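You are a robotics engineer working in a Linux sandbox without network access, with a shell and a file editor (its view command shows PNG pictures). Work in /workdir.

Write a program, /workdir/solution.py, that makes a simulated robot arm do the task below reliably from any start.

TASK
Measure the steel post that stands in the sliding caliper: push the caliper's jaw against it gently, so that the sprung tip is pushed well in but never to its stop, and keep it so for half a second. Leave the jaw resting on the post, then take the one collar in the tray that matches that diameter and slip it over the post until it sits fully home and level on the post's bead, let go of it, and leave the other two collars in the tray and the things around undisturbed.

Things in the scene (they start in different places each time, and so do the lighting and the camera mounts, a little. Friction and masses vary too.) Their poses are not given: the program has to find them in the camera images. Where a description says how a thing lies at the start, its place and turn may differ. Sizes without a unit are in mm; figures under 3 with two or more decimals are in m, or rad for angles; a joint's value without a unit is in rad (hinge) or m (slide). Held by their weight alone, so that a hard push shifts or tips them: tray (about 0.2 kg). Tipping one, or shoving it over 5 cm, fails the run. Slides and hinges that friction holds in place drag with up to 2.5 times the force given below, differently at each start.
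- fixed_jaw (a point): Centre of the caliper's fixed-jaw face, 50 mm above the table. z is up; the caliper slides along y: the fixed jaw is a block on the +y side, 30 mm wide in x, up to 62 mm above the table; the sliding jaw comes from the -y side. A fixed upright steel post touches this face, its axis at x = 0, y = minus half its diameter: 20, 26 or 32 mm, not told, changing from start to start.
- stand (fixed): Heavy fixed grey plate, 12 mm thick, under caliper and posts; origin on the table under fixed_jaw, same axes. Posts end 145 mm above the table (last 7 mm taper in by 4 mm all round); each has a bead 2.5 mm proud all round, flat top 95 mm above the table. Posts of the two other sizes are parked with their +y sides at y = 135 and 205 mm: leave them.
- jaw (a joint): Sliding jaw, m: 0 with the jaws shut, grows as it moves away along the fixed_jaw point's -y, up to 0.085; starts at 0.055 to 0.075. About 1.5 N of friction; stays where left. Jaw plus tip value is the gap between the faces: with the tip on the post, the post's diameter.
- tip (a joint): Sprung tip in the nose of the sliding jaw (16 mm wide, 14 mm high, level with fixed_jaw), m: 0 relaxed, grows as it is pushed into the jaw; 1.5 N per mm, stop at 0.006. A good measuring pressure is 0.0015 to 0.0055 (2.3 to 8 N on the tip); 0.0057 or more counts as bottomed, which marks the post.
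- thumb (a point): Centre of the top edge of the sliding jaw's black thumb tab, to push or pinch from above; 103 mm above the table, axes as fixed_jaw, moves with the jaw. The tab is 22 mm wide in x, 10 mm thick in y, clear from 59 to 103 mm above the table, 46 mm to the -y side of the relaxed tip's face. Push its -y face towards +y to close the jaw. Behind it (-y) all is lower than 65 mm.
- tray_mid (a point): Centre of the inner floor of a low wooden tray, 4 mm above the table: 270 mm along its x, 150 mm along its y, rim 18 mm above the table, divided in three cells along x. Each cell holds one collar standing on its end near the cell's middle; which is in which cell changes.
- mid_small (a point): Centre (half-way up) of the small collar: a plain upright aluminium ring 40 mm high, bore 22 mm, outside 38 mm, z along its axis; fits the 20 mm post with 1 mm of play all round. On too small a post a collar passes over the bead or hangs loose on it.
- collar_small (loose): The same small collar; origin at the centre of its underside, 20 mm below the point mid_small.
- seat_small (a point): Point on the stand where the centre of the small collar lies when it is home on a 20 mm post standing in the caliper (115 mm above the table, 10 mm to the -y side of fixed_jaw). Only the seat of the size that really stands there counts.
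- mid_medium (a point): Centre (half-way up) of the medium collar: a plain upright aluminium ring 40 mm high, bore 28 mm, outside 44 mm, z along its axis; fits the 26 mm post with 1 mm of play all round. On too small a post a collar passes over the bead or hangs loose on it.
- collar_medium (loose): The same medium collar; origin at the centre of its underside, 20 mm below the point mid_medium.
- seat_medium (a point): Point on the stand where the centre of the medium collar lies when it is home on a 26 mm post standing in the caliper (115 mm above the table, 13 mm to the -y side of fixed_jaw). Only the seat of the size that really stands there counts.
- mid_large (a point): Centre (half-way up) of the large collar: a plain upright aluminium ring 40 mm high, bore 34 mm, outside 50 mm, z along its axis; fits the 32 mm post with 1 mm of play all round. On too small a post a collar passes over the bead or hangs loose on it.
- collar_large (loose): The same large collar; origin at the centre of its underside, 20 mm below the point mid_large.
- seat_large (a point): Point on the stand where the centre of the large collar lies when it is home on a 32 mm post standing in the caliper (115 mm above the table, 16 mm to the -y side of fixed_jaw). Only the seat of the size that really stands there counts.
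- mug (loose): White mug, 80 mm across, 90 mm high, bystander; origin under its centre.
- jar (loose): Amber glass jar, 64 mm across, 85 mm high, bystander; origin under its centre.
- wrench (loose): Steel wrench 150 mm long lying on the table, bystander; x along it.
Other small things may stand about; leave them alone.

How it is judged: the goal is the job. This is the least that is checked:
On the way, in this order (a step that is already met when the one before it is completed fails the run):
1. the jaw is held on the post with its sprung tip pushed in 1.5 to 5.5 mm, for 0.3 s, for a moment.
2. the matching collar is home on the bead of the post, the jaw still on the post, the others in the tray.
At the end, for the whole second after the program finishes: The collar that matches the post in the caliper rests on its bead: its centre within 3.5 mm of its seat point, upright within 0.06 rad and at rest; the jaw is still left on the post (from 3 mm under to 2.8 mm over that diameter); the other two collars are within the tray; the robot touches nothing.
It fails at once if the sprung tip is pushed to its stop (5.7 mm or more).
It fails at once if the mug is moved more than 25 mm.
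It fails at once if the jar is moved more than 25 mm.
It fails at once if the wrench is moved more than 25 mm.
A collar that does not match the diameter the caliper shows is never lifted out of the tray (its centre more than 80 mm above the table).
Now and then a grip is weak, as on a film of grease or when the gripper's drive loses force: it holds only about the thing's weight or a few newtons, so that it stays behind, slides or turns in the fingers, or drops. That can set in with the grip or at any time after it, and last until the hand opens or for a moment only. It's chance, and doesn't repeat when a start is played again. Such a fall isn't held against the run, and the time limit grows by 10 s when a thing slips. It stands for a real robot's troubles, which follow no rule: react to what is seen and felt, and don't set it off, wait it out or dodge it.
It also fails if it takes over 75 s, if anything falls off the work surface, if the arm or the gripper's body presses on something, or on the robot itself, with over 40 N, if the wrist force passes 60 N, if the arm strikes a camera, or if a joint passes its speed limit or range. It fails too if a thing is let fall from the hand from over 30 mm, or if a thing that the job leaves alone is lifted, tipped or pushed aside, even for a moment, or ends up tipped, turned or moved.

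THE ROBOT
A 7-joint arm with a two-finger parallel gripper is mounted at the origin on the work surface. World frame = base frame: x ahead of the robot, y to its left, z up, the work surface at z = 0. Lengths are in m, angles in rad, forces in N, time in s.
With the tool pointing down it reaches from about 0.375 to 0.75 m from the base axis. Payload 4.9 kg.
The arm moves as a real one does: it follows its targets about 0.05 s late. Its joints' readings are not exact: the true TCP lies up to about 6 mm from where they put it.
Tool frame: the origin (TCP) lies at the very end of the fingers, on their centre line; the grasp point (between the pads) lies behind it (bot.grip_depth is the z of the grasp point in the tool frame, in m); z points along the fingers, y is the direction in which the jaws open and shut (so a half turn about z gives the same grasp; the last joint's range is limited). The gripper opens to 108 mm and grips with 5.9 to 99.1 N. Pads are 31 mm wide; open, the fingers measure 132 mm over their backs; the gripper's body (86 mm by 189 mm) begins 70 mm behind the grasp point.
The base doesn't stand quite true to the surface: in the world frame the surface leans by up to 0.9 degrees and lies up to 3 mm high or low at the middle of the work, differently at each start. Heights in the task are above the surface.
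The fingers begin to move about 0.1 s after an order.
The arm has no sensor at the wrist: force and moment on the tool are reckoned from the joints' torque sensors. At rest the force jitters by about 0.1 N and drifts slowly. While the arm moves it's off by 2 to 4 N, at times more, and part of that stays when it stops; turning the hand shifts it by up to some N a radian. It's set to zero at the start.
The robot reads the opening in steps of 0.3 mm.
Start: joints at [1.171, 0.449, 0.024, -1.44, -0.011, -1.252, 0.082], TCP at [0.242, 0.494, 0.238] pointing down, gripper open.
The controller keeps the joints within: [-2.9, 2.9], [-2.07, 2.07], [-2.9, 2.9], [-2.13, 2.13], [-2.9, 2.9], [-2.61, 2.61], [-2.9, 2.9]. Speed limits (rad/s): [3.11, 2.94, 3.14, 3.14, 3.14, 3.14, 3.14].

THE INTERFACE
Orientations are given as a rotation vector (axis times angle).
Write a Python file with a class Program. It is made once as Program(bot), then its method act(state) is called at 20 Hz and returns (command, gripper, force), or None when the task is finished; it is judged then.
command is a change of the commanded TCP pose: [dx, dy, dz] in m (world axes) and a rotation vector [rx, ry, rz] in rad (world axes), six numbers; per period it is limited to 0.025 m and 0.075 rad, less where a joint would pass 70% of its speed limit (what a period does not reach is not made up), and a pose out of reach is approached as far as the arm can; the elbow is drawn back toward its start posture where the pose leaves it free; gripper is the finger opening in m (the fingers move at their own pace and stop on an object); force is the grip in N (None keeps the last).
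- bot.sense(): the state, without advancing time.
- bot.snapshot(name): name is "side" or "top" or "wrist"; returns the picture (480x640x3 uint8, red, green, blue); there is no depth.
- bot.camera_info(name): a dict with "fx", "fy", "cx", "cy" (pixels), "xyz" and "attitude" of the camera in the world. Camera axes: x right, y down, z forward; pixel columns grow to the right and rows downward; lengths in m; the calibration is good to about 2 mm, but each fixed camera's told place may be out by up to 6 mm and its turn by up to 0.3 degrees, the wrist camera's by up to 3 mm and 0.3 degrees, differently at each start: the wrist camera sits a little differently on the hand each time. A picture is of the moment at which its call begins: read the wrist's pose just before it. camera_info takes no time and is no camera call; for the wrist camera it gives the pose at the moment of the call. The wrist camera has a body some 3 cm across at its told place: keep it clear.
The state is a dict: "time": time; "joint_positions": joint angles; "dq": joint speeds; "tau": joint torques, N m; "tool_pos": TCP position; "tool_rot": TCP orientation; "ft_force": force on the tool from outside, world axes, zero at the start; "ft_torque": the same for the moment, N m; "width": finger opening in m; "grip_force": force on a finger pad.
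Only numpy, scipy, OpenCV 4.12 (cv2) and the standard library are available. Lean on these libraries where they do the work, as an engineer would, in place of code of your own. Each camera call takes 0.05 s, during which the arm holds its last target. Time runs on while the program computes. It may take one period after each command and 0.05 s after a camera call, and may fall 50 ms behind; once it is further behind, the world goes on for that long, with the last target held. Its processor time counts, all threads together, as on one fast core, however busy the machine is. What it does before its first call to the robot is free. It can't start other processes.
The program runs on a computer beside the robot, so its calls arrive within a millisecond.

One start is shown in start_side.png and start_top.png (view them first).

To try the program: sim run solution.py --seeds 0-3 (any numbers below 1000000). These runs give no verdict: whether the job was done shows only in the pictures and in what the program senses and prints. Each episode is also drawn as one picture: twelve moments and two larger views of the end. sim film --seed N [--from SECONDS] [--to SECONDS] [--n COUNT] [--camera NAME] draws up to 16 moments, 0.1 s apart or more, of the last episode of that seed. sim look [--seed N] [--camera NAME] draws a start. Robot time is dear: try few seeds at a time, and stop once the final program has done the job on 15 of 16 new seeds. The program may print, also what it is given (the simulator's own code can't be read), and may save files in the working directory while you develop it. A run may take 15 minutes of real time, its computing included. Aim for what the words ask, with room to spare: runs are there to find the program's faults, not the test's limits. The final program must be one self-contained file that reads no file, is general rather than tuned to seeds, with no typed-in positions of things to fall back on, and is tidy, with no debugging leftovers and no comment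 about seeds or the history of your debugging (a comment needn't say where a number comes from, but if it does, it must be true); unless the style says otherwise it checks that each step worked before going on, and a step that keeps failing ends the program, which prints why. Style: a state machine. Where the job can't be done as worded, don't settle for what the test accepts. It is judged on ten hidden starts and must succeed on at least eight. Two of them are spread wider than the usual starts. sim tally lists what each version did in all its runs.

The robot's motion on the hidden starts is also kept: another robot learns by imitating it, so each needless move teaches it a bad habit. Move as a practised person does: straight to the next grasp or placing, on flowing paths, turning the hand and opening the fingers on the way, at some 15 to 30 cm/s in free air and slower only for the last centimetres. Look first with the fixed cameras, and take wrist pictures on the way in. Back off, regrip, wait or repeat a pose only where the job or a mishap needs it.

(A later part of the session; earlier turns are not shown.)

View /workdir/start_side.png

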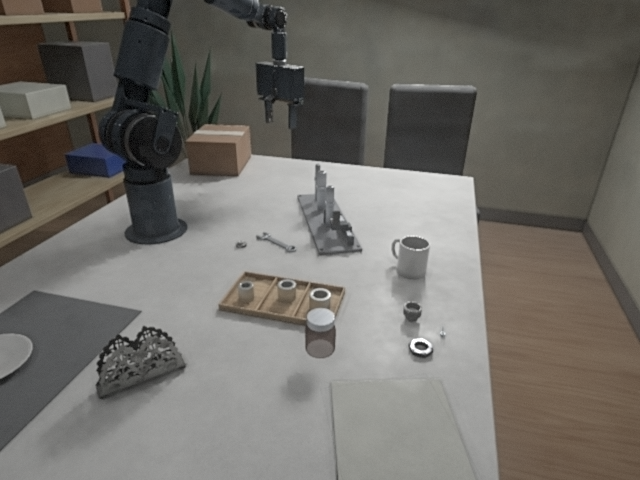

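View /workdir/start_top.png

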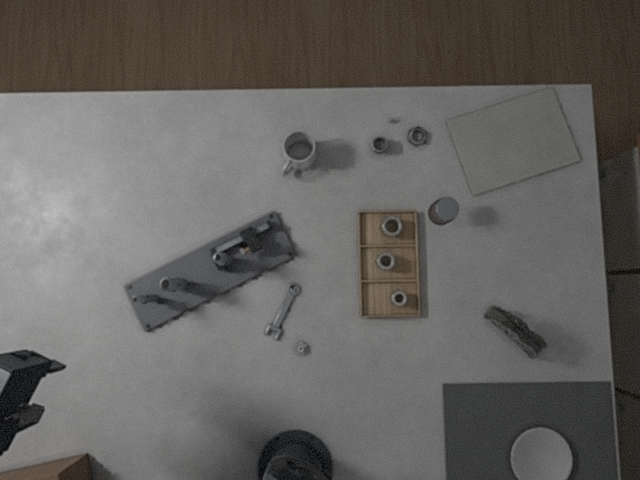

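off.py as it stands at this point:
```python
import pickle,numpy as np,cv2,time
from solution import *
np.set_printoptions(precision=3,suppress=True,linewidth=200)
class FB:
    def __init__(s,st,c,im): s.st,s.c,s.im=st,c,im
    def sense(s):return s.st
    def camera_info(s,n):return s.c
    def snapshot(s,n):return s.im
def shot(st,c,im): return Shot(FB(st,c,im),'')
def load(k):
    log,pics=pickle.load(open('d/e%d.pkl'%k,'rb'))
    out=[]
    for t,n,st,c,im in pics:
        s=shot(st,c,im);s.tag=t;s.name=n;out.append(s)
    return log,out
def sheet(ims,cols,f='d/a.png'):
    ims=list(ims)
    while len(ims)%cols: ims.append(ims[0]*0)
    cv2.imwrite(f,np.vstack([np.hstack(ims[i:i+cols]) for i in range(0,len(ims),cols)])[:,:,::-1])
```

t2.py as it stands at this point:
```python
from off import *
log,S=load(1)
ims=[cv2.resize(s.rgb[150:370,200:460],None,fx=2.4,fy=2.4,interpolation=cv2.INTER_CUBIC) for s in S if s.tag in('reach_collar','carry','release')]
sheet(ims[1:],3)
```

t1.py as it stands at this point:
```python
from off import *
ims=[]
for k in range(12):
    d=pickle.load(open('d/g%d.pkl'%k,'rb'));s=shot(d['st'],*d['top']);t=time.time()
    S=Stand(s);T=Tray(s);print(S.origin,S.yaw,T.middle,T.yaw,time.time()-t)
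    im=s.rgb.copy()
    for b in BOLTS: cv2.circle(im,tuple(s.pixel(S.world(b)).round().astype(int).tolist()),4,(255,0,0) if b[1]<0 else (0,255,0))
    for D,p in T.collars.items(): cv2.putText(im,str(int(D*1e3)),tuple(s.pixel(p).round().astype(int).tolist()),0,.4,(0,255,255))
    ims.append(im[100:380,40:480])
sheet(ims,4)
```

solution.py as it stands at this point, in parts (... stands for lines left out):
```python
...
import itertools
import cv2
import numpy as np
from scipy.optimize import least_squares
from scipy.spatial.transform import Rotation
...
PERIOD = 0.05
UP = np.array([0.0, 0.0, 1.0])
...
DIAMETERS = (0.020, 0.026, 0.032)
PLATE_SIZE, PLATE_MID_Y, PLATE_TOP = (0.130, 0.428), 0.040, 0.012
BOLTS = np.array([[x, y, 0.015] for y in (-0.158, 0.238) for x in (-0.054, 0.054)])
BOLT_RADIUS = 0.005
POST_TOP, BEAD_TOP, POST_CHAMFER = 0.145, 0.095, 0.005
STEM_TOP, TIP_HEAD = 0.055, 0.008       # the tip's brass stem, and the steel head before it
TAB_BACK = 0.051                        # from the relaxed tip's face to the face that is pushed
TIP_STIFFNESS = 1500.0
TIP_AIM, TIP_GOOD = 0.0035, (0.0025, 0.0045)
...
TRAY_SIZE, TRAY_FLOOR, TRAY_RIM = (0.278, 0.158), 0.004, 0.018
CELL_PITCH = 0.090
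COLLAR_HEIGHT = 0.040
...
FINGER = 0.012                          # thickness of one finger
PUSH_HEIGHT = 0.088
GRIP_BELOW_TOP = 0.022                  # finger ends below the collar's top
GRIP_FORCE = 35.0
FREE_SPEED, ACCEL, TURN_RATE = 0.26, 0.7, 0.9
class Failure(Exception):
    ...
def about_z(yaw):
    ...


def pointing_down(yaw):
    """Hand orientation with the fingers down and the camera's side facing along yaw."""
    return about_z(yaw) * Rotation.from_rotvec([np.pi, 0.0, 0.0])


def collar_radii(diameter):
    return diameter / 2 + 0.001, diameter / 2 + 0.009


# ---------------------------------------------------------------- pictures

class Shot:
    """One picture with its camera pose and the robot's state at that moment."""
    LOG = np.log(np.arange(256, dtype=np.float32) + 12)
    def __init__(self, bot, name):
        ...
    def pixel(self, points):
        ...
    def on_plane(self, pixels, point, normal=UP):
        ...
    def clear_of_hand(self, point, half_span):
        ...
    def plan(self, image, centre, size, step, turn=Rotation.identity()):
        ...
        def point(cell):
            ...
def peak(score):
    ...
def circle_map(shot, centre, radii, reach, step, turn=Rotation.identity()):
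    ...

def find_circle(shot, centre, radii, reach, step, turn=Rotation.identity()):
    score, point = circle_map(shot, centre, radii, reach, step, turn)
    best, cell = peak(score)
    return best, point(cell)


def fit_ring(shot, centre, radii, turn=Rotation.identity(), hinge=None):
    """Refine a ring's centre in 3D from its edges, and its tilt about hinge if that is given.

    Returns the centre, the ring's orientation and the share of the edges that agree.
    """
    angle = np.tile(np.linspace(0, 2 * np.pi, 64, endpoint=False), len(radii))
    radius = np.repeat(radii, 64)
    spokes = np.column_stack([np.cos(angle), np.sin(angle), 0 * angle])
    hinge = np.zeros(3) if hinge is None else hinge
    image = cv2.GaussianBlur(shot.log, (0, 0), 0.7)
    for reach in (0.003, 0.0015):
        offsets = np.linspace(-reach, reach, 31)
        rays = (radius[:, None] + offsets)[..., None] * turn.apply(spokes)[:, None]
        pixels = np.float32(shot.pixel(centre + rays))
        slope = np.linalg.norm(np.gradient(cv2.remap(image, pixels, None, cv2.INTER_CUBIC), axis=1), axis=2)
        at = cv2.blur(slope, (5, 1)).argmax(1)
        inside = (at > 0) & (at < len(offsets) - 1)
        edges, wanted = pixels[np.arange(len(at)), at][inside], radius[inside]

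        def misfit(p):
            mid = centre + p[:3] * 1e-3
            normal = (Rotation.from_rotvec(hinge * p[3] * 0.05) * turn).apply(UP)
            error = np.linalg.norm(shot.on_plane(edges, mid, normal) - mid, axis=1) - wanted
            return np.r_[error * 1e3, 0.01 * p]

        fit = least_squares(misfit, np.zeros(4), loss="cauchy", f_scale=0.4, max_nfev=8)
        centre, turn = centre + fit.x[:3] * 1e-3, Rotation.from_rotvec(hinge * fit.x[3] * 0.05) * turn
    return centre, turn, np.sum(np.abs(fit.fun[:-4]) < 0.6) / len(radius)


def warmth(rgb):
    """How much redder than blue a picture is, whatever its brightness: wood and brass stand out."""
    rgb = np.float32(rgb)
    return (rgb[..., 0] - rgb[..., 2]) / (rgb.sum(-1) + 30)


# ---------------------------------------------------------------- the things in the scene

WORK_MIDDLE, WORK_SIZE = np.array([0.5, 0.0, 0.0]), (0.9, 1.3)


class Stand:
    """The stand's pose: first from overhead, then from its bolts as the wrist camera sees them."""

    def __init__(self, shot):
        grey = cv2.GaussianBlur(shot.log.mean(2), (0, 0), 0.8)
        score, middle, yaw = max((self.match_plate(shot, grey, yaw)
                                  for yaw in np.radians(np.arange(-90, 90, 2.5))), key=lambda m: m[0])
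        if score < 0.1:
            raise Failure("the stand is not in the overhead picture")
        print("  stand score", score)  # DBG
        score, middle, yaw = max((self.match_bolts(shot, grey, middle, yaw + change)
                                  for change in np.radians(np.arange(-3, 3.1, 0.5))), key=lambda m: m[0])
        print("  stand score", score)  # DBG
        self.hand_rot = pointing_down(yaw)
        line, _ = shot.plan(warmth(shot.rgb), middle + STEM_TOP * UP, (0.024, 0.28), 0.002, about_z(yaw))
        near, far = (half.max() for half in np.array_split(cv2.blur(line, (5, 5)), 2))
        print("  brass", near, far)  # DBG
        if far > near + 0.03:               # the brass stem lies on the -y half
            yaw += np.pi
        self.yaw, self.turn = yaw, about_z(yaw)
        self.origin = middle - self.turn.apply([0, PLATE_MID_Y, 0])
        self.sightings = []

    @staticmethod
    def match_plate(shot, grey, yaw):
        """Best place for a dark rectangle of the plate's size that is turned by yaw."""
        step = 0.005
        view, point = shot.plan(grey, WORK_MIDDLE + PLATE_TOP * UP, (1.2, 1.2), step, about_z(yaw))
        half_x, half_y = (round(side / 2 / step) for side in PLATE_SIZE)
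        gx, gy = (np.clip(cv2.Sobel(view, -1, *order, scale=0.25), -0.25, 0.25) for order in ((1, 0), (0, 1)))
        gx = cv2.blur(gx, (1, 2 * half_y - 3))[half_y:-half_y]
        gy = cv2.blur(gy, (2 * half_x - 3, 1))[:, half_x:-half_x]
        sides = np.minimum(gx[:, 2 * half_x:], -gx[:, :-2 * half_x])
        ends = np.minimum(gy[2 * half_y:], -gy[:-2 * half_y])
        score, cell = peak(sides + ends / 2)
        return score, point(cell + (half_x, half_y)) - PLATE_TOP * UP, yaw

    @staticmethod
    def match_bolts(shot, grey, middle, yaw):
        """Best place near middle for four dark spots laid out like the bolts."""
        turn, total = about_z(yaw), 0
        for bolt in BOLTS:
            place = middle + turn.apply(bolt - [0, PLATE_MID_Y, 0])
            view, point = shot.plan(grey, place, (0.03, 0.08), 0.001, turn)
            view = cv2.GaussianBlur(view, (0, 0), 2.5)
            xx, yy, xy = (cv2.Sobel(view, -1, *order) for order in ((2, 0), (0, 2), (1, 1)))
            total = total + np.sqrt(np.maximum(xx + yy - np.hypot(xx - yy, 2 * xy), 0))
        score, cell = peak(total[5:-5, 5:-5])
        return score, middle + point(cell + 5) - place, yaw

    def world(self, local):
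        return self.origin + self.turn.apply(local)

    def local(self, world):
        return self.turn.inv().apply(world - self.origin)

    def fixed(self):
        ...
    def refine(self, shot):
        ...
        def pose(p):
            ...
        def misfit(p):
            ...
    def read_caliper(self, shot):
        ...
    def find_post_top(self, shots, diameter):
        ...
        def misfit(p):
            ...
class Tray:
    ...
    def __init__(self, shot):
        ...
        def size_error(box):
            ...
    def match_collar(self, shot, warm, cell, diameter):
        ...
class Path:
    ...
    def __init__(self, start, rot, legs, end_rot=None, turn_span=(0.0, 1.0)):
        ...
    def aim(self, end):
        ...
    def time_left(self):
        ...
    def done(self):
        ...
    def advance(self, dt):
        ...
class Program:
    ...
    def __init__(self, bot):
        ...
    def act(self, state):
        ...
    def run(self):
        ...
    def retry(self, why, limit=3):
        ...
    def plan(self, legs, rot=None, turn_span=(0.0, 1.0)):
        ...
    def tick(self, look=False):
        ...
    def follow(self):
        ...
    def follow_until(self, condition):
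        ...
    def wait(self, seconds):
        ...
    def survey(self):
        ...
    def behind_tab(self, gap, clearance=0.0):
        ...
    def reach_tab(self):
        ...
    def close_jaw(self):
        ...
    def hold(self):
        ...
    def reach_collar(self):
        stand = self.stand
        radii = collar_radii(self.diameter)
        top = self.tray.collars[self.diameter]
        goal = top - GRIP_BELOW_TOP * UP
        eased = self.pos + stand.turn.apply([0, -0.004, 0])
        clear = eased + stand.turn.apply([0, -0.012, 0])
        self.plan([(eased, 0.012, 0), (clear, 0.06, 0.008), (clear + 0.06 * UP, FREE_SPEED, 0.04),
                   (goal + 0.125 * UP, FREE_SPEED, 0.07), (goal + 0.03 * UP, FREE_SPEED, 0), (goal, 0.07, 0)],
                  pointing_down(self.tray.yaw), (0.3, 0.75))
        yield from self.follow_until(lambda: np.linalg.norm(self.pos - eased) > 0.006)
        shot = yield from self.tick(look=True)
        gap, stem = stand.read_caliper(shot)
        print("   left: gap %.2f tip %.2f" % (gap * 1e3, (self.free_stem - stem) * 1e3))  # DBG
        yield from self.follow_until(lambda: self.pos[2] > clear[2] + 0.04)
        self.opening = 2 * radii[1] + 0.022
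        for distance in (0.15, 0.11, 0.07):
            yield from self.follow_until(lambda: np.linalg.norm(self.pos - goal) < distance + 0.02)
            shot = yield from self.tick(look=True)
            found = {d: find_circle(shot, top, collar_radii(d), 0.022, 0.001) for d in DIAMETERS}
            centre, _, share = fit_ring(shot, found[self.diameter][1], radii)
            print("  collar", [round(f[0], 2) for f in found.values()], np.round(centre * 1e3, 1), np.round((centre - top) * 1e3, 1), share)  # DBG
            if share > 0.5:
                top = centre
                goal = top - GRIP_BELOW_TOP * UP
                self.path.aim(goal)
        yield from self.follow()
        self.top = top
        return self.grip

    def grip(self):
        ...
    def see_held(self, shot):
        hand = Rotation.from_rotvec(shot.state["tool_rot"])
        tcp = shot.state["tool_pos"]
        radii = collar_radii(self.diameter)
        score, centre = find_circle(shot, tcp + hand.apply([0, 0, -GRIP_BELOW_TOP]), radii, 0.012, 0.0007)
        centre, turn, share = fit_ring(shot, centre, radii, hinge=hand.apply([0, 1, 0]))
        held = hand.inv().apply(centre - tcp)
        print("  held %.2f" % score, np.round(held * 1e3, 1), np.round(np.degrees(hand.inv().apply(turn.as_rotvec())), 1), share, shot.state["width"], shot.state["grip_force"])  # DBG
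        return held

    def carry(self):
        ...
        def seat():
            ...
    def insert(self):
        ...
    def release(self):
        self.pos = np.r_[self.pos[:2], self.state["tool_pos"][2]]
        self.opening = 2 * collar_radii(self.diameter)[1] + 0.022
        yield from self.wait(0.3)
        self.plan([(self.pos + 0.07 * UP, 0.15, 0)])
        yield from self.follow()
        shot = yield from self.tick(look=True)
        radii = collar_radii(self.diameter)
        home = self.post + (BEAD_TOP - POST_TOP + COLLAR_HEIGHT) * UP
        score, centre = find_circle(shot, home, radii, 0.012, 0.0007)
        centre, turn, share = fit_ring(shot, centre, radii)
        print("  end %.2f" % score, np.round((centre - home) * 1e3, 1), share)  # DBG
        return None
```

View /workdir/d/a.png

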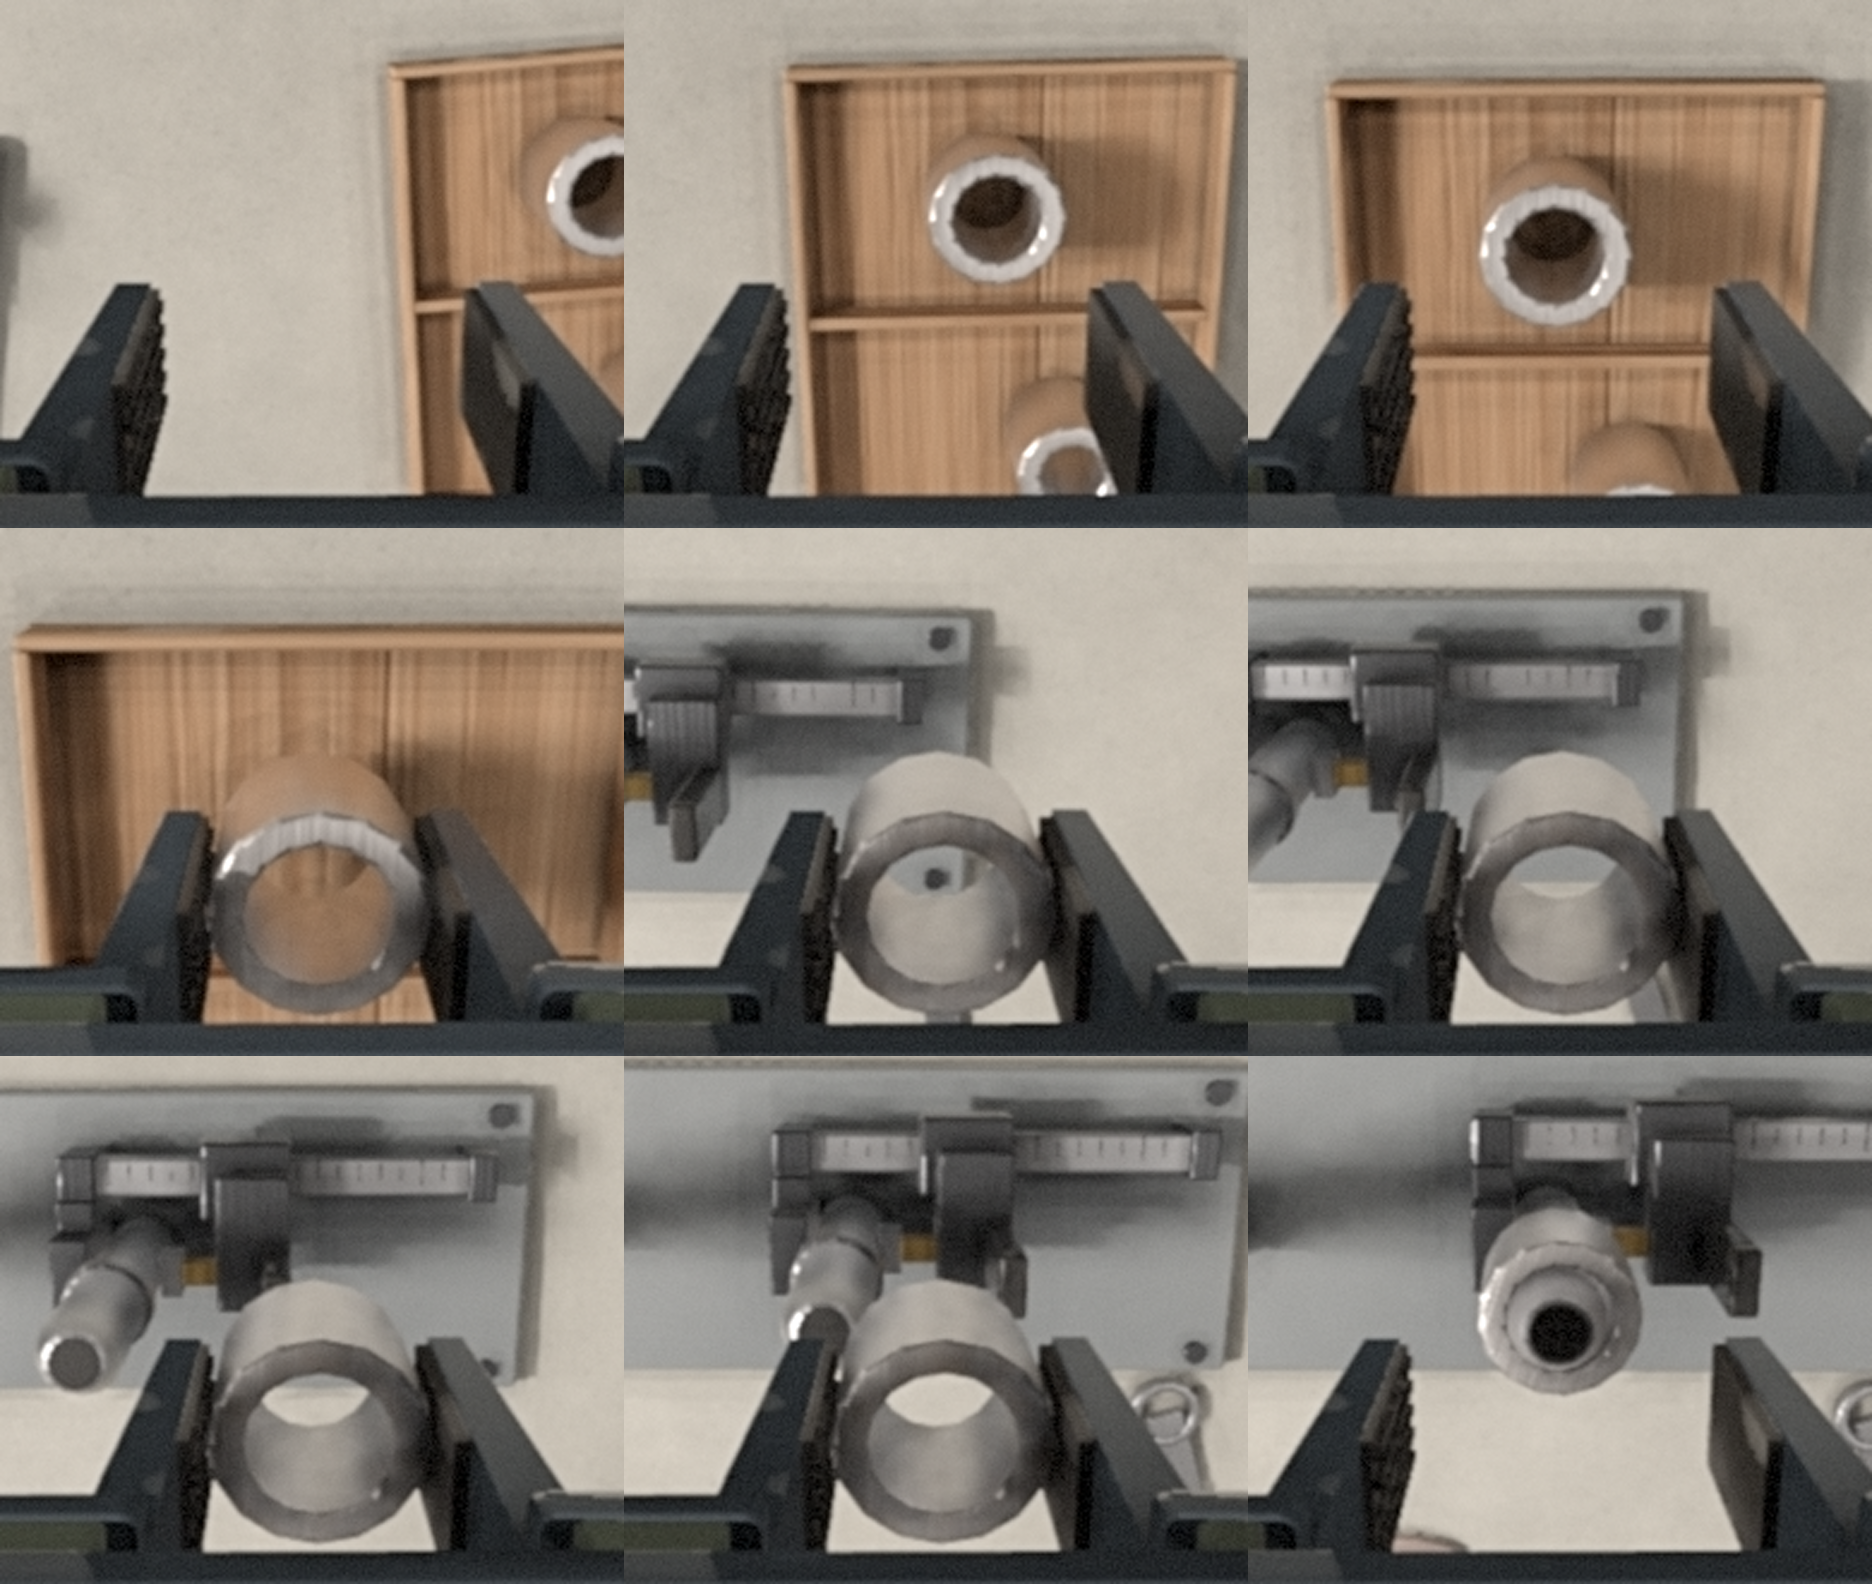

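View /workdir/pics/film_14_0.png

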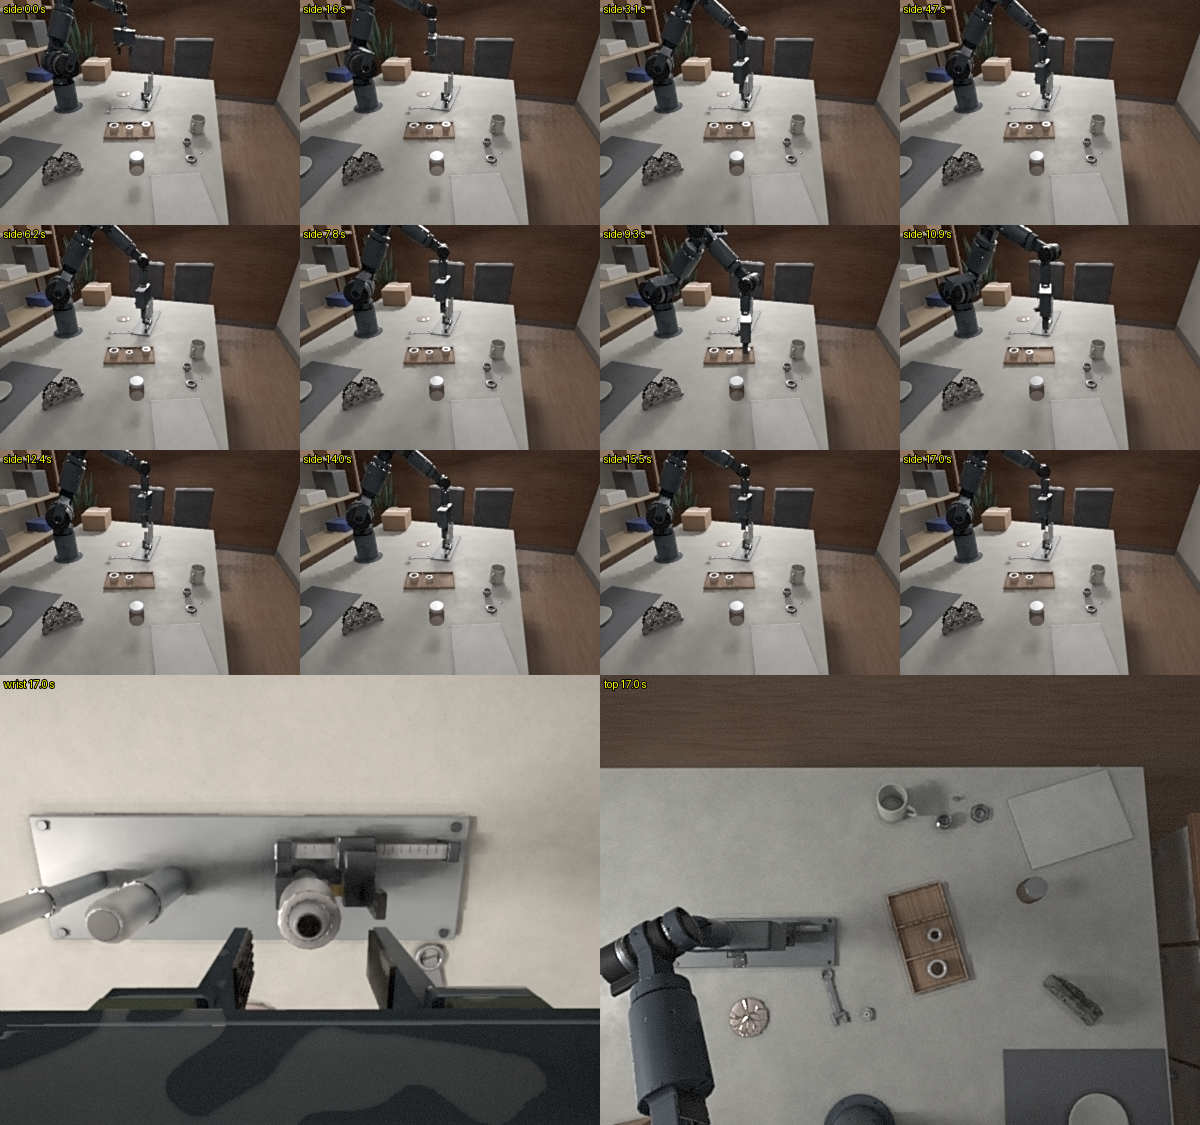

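```bash
cd /workdir; cat > t2.py <<'E'
from off import *
log,S=load(1)
for t,st,p in log:
    if 9.4<st['time']<10.3 or 14.3<st['time']<14.8: print(t,'%.2f'%st['time'],st['tool_pos']*1e3,p*1e3,st['ft_force'])
C=[s for s in S if s.tag=='reach_collar'][1:]
l0,S0=load(0);C+=S0[-2:]
obs=[(s,s.pixel(find_circle(s,np.array([.571,-.153,.045]),(.0145,.0215),.02,.0005)[1])) for s in C]
r=least_squares(lambda p:np.concatenate([s.pixel(p)-u for s,u in obs]),[.57,-.15,.04]);print(r.x,r.fun)
ims=[]
def view(s,c):
    v,_=s.plan(s.rgb,c,(.07,.07),.00015)
    for rad in (.014,.022):
        for a in np.arange(0,6.28,.2): cv2.circle(v,(int(233+rad/.00015*np.cos(a)),int(233+rad/.00015*np.sin(a))),1,(0,255,0),-1)
    ims.append(v)
for s,u in obs[1:]: view(s,s.on_plane(u,r.x))
H=[s for s in S if s.tag=='carry']
for s,h in ((H[0],[.0006,.0013,-.0265]),(H[3],[.0006,.0013,-.0265]),(H[3],[.0056,.0013,-.0376])):
    view(s,s.state['tool_pos']+Rotation.from_rotvec(s.state['tool_rot']).apply(h))
s=S[-1];view(s,np.array([.4797,.2226,.144]))
sheet(ims,4)
E
python3 t2.py
```

View /workdir/d/a.png

```text
reach_collar 9.45 [ 571.429 -152.105   34.237] [ 570.401 -152.729   26.043] [ 2.331 -1.94   0.081]
reach_collar 9.50 [ 571.37  -152.114   30.716] [ 570.399 -152.725   22.542] [ 3.517 -1.99  -0.899]
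reach_collar 9.55 [ 571.206 -152.171   26.985] [ 570.397 -152.722   19.051] [ 2.828 -2.411 -0.491]
reach_collar 9.60 [ 571.006 -152.247   23.19 ] [ 570.396 -152.72    16.563] [ 2.318 -2.795  0.029]
reach_collar 9.65 [ 570.765 -152.318   19.509] [ 570.395 -152.719   15.784] [ 2.183 -3.467 -0.187]
grip 9.70 [ 570.364 -152.306   16.557] [ 570.395 -152.719   15.784] [ 2.563 -3.848 -1.046]
grip 9.75 [ 569.951 -152.28    15.067] [ 570.395 -152.719   15.784] [ 2.509 -3.89  -1.088]
grip 9.80 [ 569.944 -152.339   14.929] [ 570.395 -152.719   15.784] [ 2.982 -3.754  0.166]
grip 9.85 [ 570.043 -152.443   15.06 ] [ 570.395 -152.719   15.784] [ 2.964 -3.674  0.147]
grip 9.90 [ 570.197 -152.507   15.29 ] [ 570.395 -152.719   15.784] [ 2.563 -3.774  0.236]
grip 9.95 [ 570.383 -152.548   15.544] [ 570.395 -152.719   15.784] [ 2.625 -4.008  0.473]
grip 10.00 [ 570.522 -152.542   15.734] [ 570.395 -152.719   15.784] [ 2.441 -4.336  0.318]
carry 10.05 [ 570.547 -152.551   15.806] [ 570.395 -152.719   16.955] [ 2.184 -4.132 -0.748]
carry 10.10 [ 570.55  -152.531   15.904] [ 570.395 -152.719   19.314] [ 2.174 -3.956 -0.902]
carry 10.15 [ 570.398 -152.497   16.626] [ 570.395 -152.719   23.66 ] [ 3.277 -3.684 -1.334]
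carry 10.20 [ 569.58  -152.315   18.548] [ 570.395 -152.719   29.787] [ 2.298 -3.912 -3.195]
carry 10.25 [ 568.985 -152.196   22.478] [ 570.395 -152.719   37.66 ] [ 2.566 -3.503 -3.344]
insert 14.35 [474.141 223.622 107.678] [473.915 223.472 106.186] [2.131 0.3   2.055]
insert 14.40 [474.106 223.63  107.017] [473.913 223.476 105.586] [ 2.295 -0.252  2.259]
insert 14.45 [474.073 223.628 106.362] [473.911 223.478 104.986] [ 2.157 -0.308  2.169]
insert 14.50 [474.055 223.641 105.737] [473.91  223.48  104.386] [ 2.25  -0.114  2.441]
release 14.55 [474.068 223.606 105.384] [473.91  223.48  105.384] [-1.53   0.075 23.87 ]
release 14.60 [474.069 223.617 105.389] [473.91  223.48  105.384] [-1.225 -0.208 21.091]
release 14.65 [474.066 223.615 105.448] [473.91  223.48  105.384] [ 0.672 -0.43  11.604]
release 14.70 [473.933 223.366 105.333] [473.91  223.48  105.384] [ 1.806 -2.985  0.573]
release 14.75 [474.005 223.046 105.296] [473.91  223.48  105.384] [ 2.219 -2.999  0.119]
[ 0.573 -0.151  0.047] [-0.589  0.935 -0.478  0.508 -0.189  0.259  0.117 -1.042  0.62  -0.836]
```

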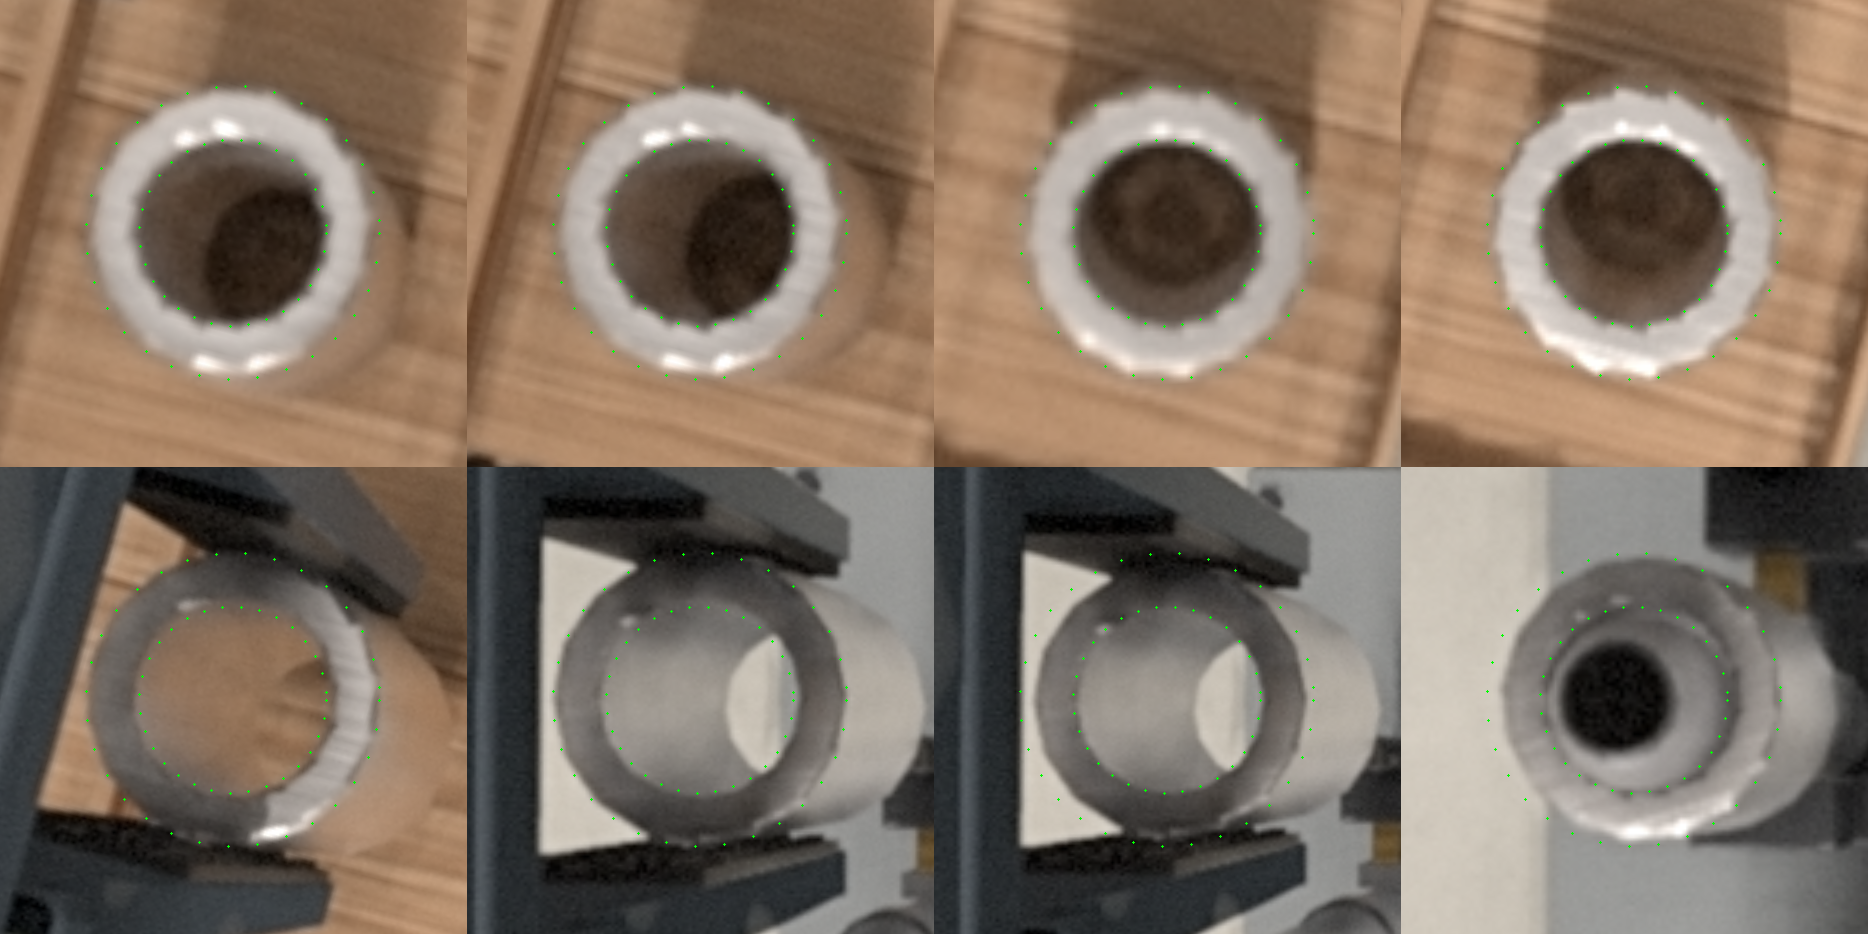

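```bash
cd /workdir; sim film --seed 0 --from 12.4 --to 14.65 --n 16 --camera wrist; sim tally; python3 -c "
from off import *
log,S=load(1)
print([(round(st['time'],2),round(st['width']*1e3,1),round(st['grip_force'],1)) for t,st,p in log if st['time']>9.9][::2])"
```

```text
picture: /workdir/pics/part_0_0.png
version 1, grab.py: 12 runs, on seeds 0-11; peak wrist force 0 N, highest fall 0 mm, largest shift of a thing to be left alone 0 mm
version 2, ex1.py: 1 runs, on seeds 0; peak wrist force 2 N, highest fall 0 mm, largest shift of a thing to be left alone 0 mm
version 3, dev.py: 1 runs, on seeds 0; peak wrist force 20 N, highest fall 0 mm, largest shift of a thing to be left alone 0 mm
The program as it stands hasn't run.
[(9.95, 51.7, 0.0), (10.05, 43.7, 35.0), (10.15, 43.7, 35.0), (10.25, 44.0, 19.7), (10.35, 44.0, 17.5), (10.5, 44.0, 17.5), (10.6, 44.0, 17.5), (10.7, 44.0, 17.5), (10.8, 44.0, 17.5), (10.9, 44.0, 17.5), (11.0, 44.0, 17.5), (11.1, 44.0, 17.5), (11.2, 44.0, 17.5), (11.3, 44.0, 17.5), (11.4, 44.0, 17.5), (11.5, 44.0, 17.5), (11.6, 44.0, 17.5), (11.7, 44.0, 17.5), (11.8, 44.0, 17.5), (11.95, 44.0, 17.5), (12.1, 44.0, 17.5), (12.25, 44.0, 17.5), (12.4, 44.0, 17.5), (12.5, 44.0, 17.5), (12.6, 44.0, 17.5), (12.7, 44.0, 17.5), (12.8, 44.0, 17.5), (12.9, 44.0, 17.5), (13.0, 44.0, 17.5), (13.1, 44.0, 17.5), (13.2, 42.7, 17.4), (13.3, 42.7, 17.5), (13.4, 42.7, 17.5), (13.5, 42.7, 17.5), (13.6, 42.7, 17.5), (13.7, 42.7, 17.5), (13.8, 42.7, 17.5), (13.9, 42.7, 17.5), (14.0, 42.7, 17.5), (14.1, 42.7, 17.5), (14.2, 42.7, 17.5), (14.3, 42.7, 17.5), (14.4, 42.7, 17.5), (14.5, 42.7, 17.5), (14.6, 42.7, 35.0), (14.7, 45.6, 0.0), (14.8, 56.8, 0.0), (14.9, 64.8, 0.0), (15.0, 65.7, 0.0), (15.1, 66.0, 0.0), (15.2, 66.0, 0.0), (15.3, 66.0, 0.0), (15.4, 66.0, 0.0), (15.5, 66.0, 0.0), (15.6, 66.0, 0.0)]
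```

View /workdir/pics/part_0_0.png

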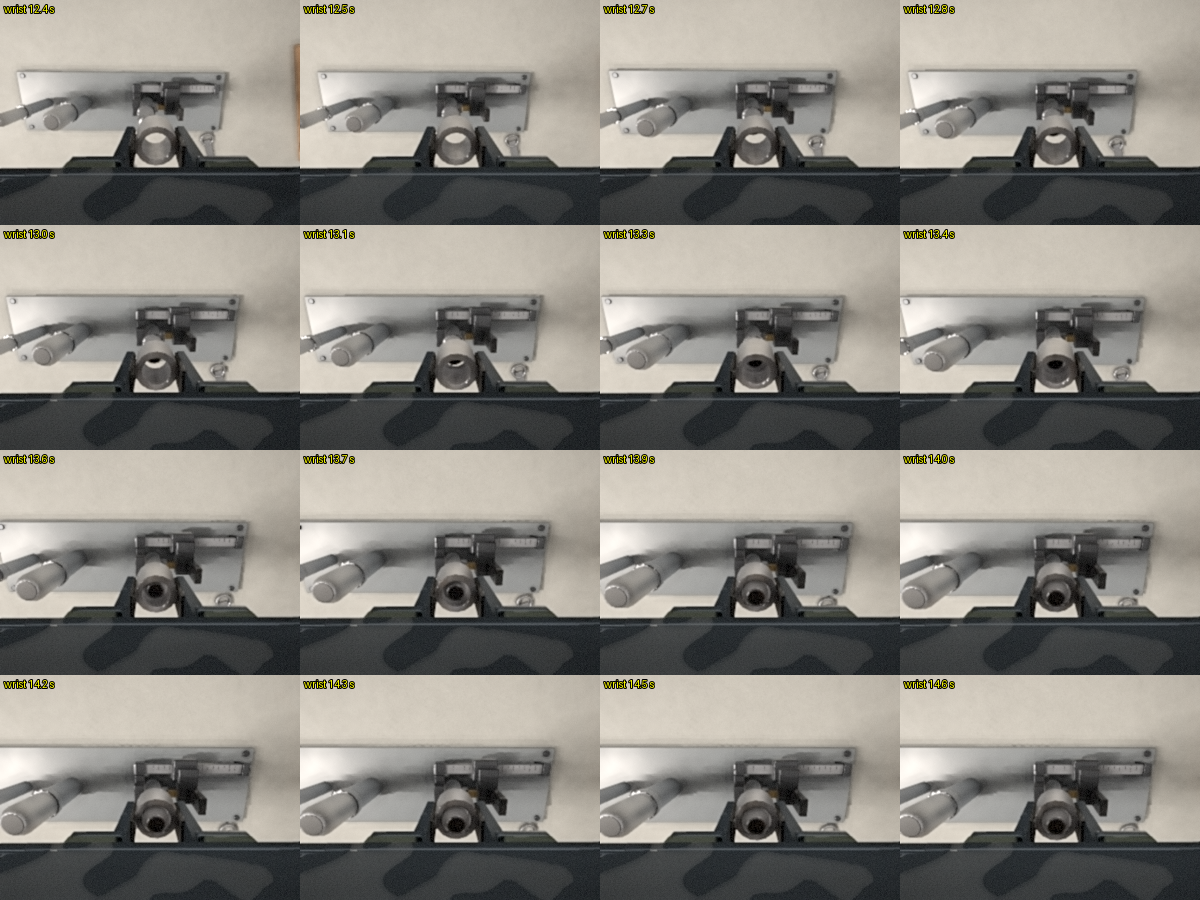

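```bash
cd /workdir; python3 - <<'E'
s=open('solution.py').read()
s=s.replace('''def collar_radii(diameter):
    return diameter / 2 + 0.001, diameter / 2 + 0.009
''','''def collar_width(diameter):
    return diameter + 0.018


def collar_radii(diameter):
    """Radii of the flat end face, which the bevels make narrower than the wall."""
    return diameter / 2 + 0.0013, diameter / 2 + 0.008
''')
a=s.index('def fit_ring');b=s.index('def warmth')
s=s[:a]+'''def fit_collar(shot, top, diameter, turn=Rotation.identity(), hinge=None):
    """Refine the centre of a collar's top face from its edges, and its tilt about hinge if that is given.

    Returns the centre, the collar's orientation and the share of the edges that agree.
    """
    inner, outer = collar_radii(diameter)
    angle = np.linspace(0, 2 * np.pi, 64, endpoint=False)
    circle = np.column_stack([np.cos(angle), np.sin(angle), 0 * angle])
    arcs = [(circle, inner, 0.0), (circle, outer, 0.0)]
    if hinge is not None:       # the lower outline, on the side that faces the camera, tells the tilt
        eye = turn.inv().apply(shot.eye - top)[:2]
        arcs.append((circle[circle[:, :2] @ eye > 0.6 * np.linalg.norm(eye)], outer, -COLLAR_HEIGHT))
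    spokes = np.vstack([arc[0] for arc in arcs])
    radius, level = np.vstack([np.tile(arc[1:], (len(arc[0]), 1)) for arc in arcs]).T
    hinge = np.zeros(3) if hinge is None else hinge
    image = cv2.GaussianBlur(shot.log, (0, 0), 0.7)
    for reach in (0.003, 0.002, 0.0015):
        offsets = np.linspace(-reach, reach, 31)
        rays = (radius[:, None] + offsets)[..., None] * turn.apply(spokes)[:, None]
        pixels = np.float32(shot.pixel(top + np.outer(level, turn.apply(UP))[:, None] + rays))
        slope = np.linalg.norm(np.gradient(cv2.remap(image, pixels, None, cv2.INTER_CUBIC), axis=1), axis=2)
        at = cv2.blur(slope, (5, 1)).argmax(1)
        good = (at > 0) & (at < len(offsets) - 1)
        edges = pixels[np.arange(len(at)), at][good]

        def moved(p):
            return top + p[:3] * 1e-3, Rotation.from_rotvec(hinge * p[3] * 0.02) * turn

        def misfit(p):
            centre, tilt = moved(p)
            axis = tilt.apply(UP)
            mids = centre + np.outer(level[good], axis)
            error = np.linalg.norm(shot.on_plane(edges, mids, axis) - mids, axis=1) - radius[good]
            return np.r_[error * 1e3, 0.01 * p]

        fit = least_squares(misfit, np.zeros(4), loss="soft_l1", f_scale=0.3, max_nfev=6)
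        top, turn = moved(fit.x)
    return top, turn, np.sum(np.abs(fit.fun[:-4]) < 0.6) / len(radius)


'''+s[b:]
s=s.replace("fit_ring(shot, found[self.diameter][1], radii)","fit_collar(shot, found[self.diameter][1], self.diameter)")
s=s.replace("fit_ring(shot, centre, radii,","fit_collar(shot, centre, self.diameter,").replace("fit_ring(shot, centre, radii)","fit_collar(shot, centre, self.diameter)")
s=s.replace("2 * radii[1] + 0.022","collar_width(self.diameter) + 0.022").replace("2 * collar_radii(self.diameter)[1] + 0.022","collar_width(self.diameter) + 0.022")
a=s.index('    @staticmethod\n    def match_bolts');b=s.index('    def world(self')
s=s[:a]+'''    @staticmethod
    def match_bolts(shot, grey, middle, yaw):
        """Best place near middle for four dark spots laid out like the bolts."""
        turn, total = about_z(yaw), 0
        surround = np.uint8(np.abs(np.hypot(*np.mgrid[-8:9, -8:9]) - 7.5) < 0.6)
        for bolt in BOLTS:
            place = middle + turn.apply(bolt - [0, PLATE_MID_Y, 0])
            view, point = shot.plan(grey, place, (0.04, 0.08), 0.001, turn)
            total = total + cv2.blur(np.clip(cv2.erode(view, surround) - view, 0, 0.15), (5, 5))
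        score, cell = peak(total[10:-10, 10:-10])
        return score, middle + point(cell + 10) - place, yaw

'''+s[b:]
open('solution.py','w').write(s)
E
python3 t1.py | grep -v "  tray\|brass" | paste - - - | cut -c1-130; cat > t2.py <<'E'
from off import *
log,S=load(1)
P=Program(None);P.diameter=.026
for s in S:
    t=time.time()
    if s.tag=='carry':P.see_held(s)
    if s.tag in('reach_collar','release'):
        c=find_circle(s,np.array([.571,-.153,.045] if s.tag!='release' else [.48,.2226,.144]),collar_radii(.026),.02,.001)
        r=fit_collar(s,c[1],.026);print(c[0],r[0]*1e3,r[2],time.time()-t)
E
python3 t2.py
```

View /workdir/d/a.png

```text
  stand score 0.17543713748455048	  stand score 0.227728471159935	[0.486 0.243 0.   ] 0.0 [ 0.496 -0.176  0.   ] 0.269849141733807
  stand score 0.3533494472503662	  stand score 0.23490507900714874	[0.495 0.136 0.   ] 0.23561944901923448 [ 0.447 -0.288  0.   ] 
  stand score 0.22763192653656006	  stand score 0.2557523250579834	[0.49  0.231 0.   ] 0.11344640137963141 [ 0.568 -0.15   0.   ] 
  stand score 0.28544846177101135	  stand score 0.25523853302001953	[0.507 0.267 0.   ] -0.3490658503988659 [ 0.59  -0.201  0.   ]
  stand score 0.31053945422172546	  stand score 0.3951781690120697	[0.59  0.202 0.   ] 0.12217304763960306 [ 0.524 -0.133  0.   ] 
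  stand score 0.22358110547065735	  stand score 0.3865211009979248	[0.509 0.193 0.   ] 0.5235987755982988 [ 0.554 -0.258  0.   ] 0
  stand score 0.2743731737136841	  stand score 0.28955110907554626	[0.648 0.229 0.   ] 0.03490658503988659 [ 0.549 -0.243  0.   ] 
  stand score 0.2203259915113449	  stand score 0.254345566034317	[0.586 0.282 0.   ] -0.4014257279586958 [ 0.484 -0.162  0.   ] 0.
  stand score 0.29508692026138306	  stand score 0.3864344656467438	[0.555 0.236 0.   ] -0.15707963267948966 [ 0.486 -0.177  0.   ]
  stand score 0.2694797217845917	  stand score 0.38955578207969666	[0.526 0.256 0.   ] 0.3490658503988659 [ 0.576 -0.125  0.   ] 0
  stand score 0.3153041899204254	  stand score 0.3806246817111969	[0.535 0.296 0.   ] -0.017453292519943295 [ 0.563 -0.241  0.   ]
  stand score 0.23365195095539093	  stand score 0.19700726866722107	[0.675 0.141 0.   ] -0.28797932657906433 [ 0.51  -0.147  0.   
0.030564110726118088 [ 582.68  -168.993   45.   ] 0.0 0.17981576919555664
0.8021721839904785 [ 572.236 -154.877   40.957] 0.75 0.03479719161987305
0.7988448143005371 [ 571.758 -152.761   42.359] 0.703125 0.029992341995239258
0.7944718599319458 [ 571.752 -152.215   43.22 ] 0.84375 0.029390335083007812
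  held 0.42 [  4.6   1.4 -34.1] [ 0.  -1.2  0. ] 0.7278911564625851 0.044022 17.512951194075868
  held 0.48 [  3.6   1.4 -32.7] [-0.   0.2  0. ] 0.8503401360544217 0.044022 17.481592377880588
  held 0.46 [  3.7   1.4 -33. ] [0.  0.4 0. ] 0.8163265306122449 0.044022 17.481990853557363
  held 0.51 [  3.6   1.4 -32.7] [-0.   0.2  0. ] 0.8299319727891157 0.044022 17.482145611429587
  held 0.49 [  3.9   1.4 -33.2] [-0.   0.4 -0. ] 0.8571428571428571 0.044022 17.48291581054218
0.5012701749801636 [481.339 222.35  144.643] 0.7109375 0.03241419792175293
```

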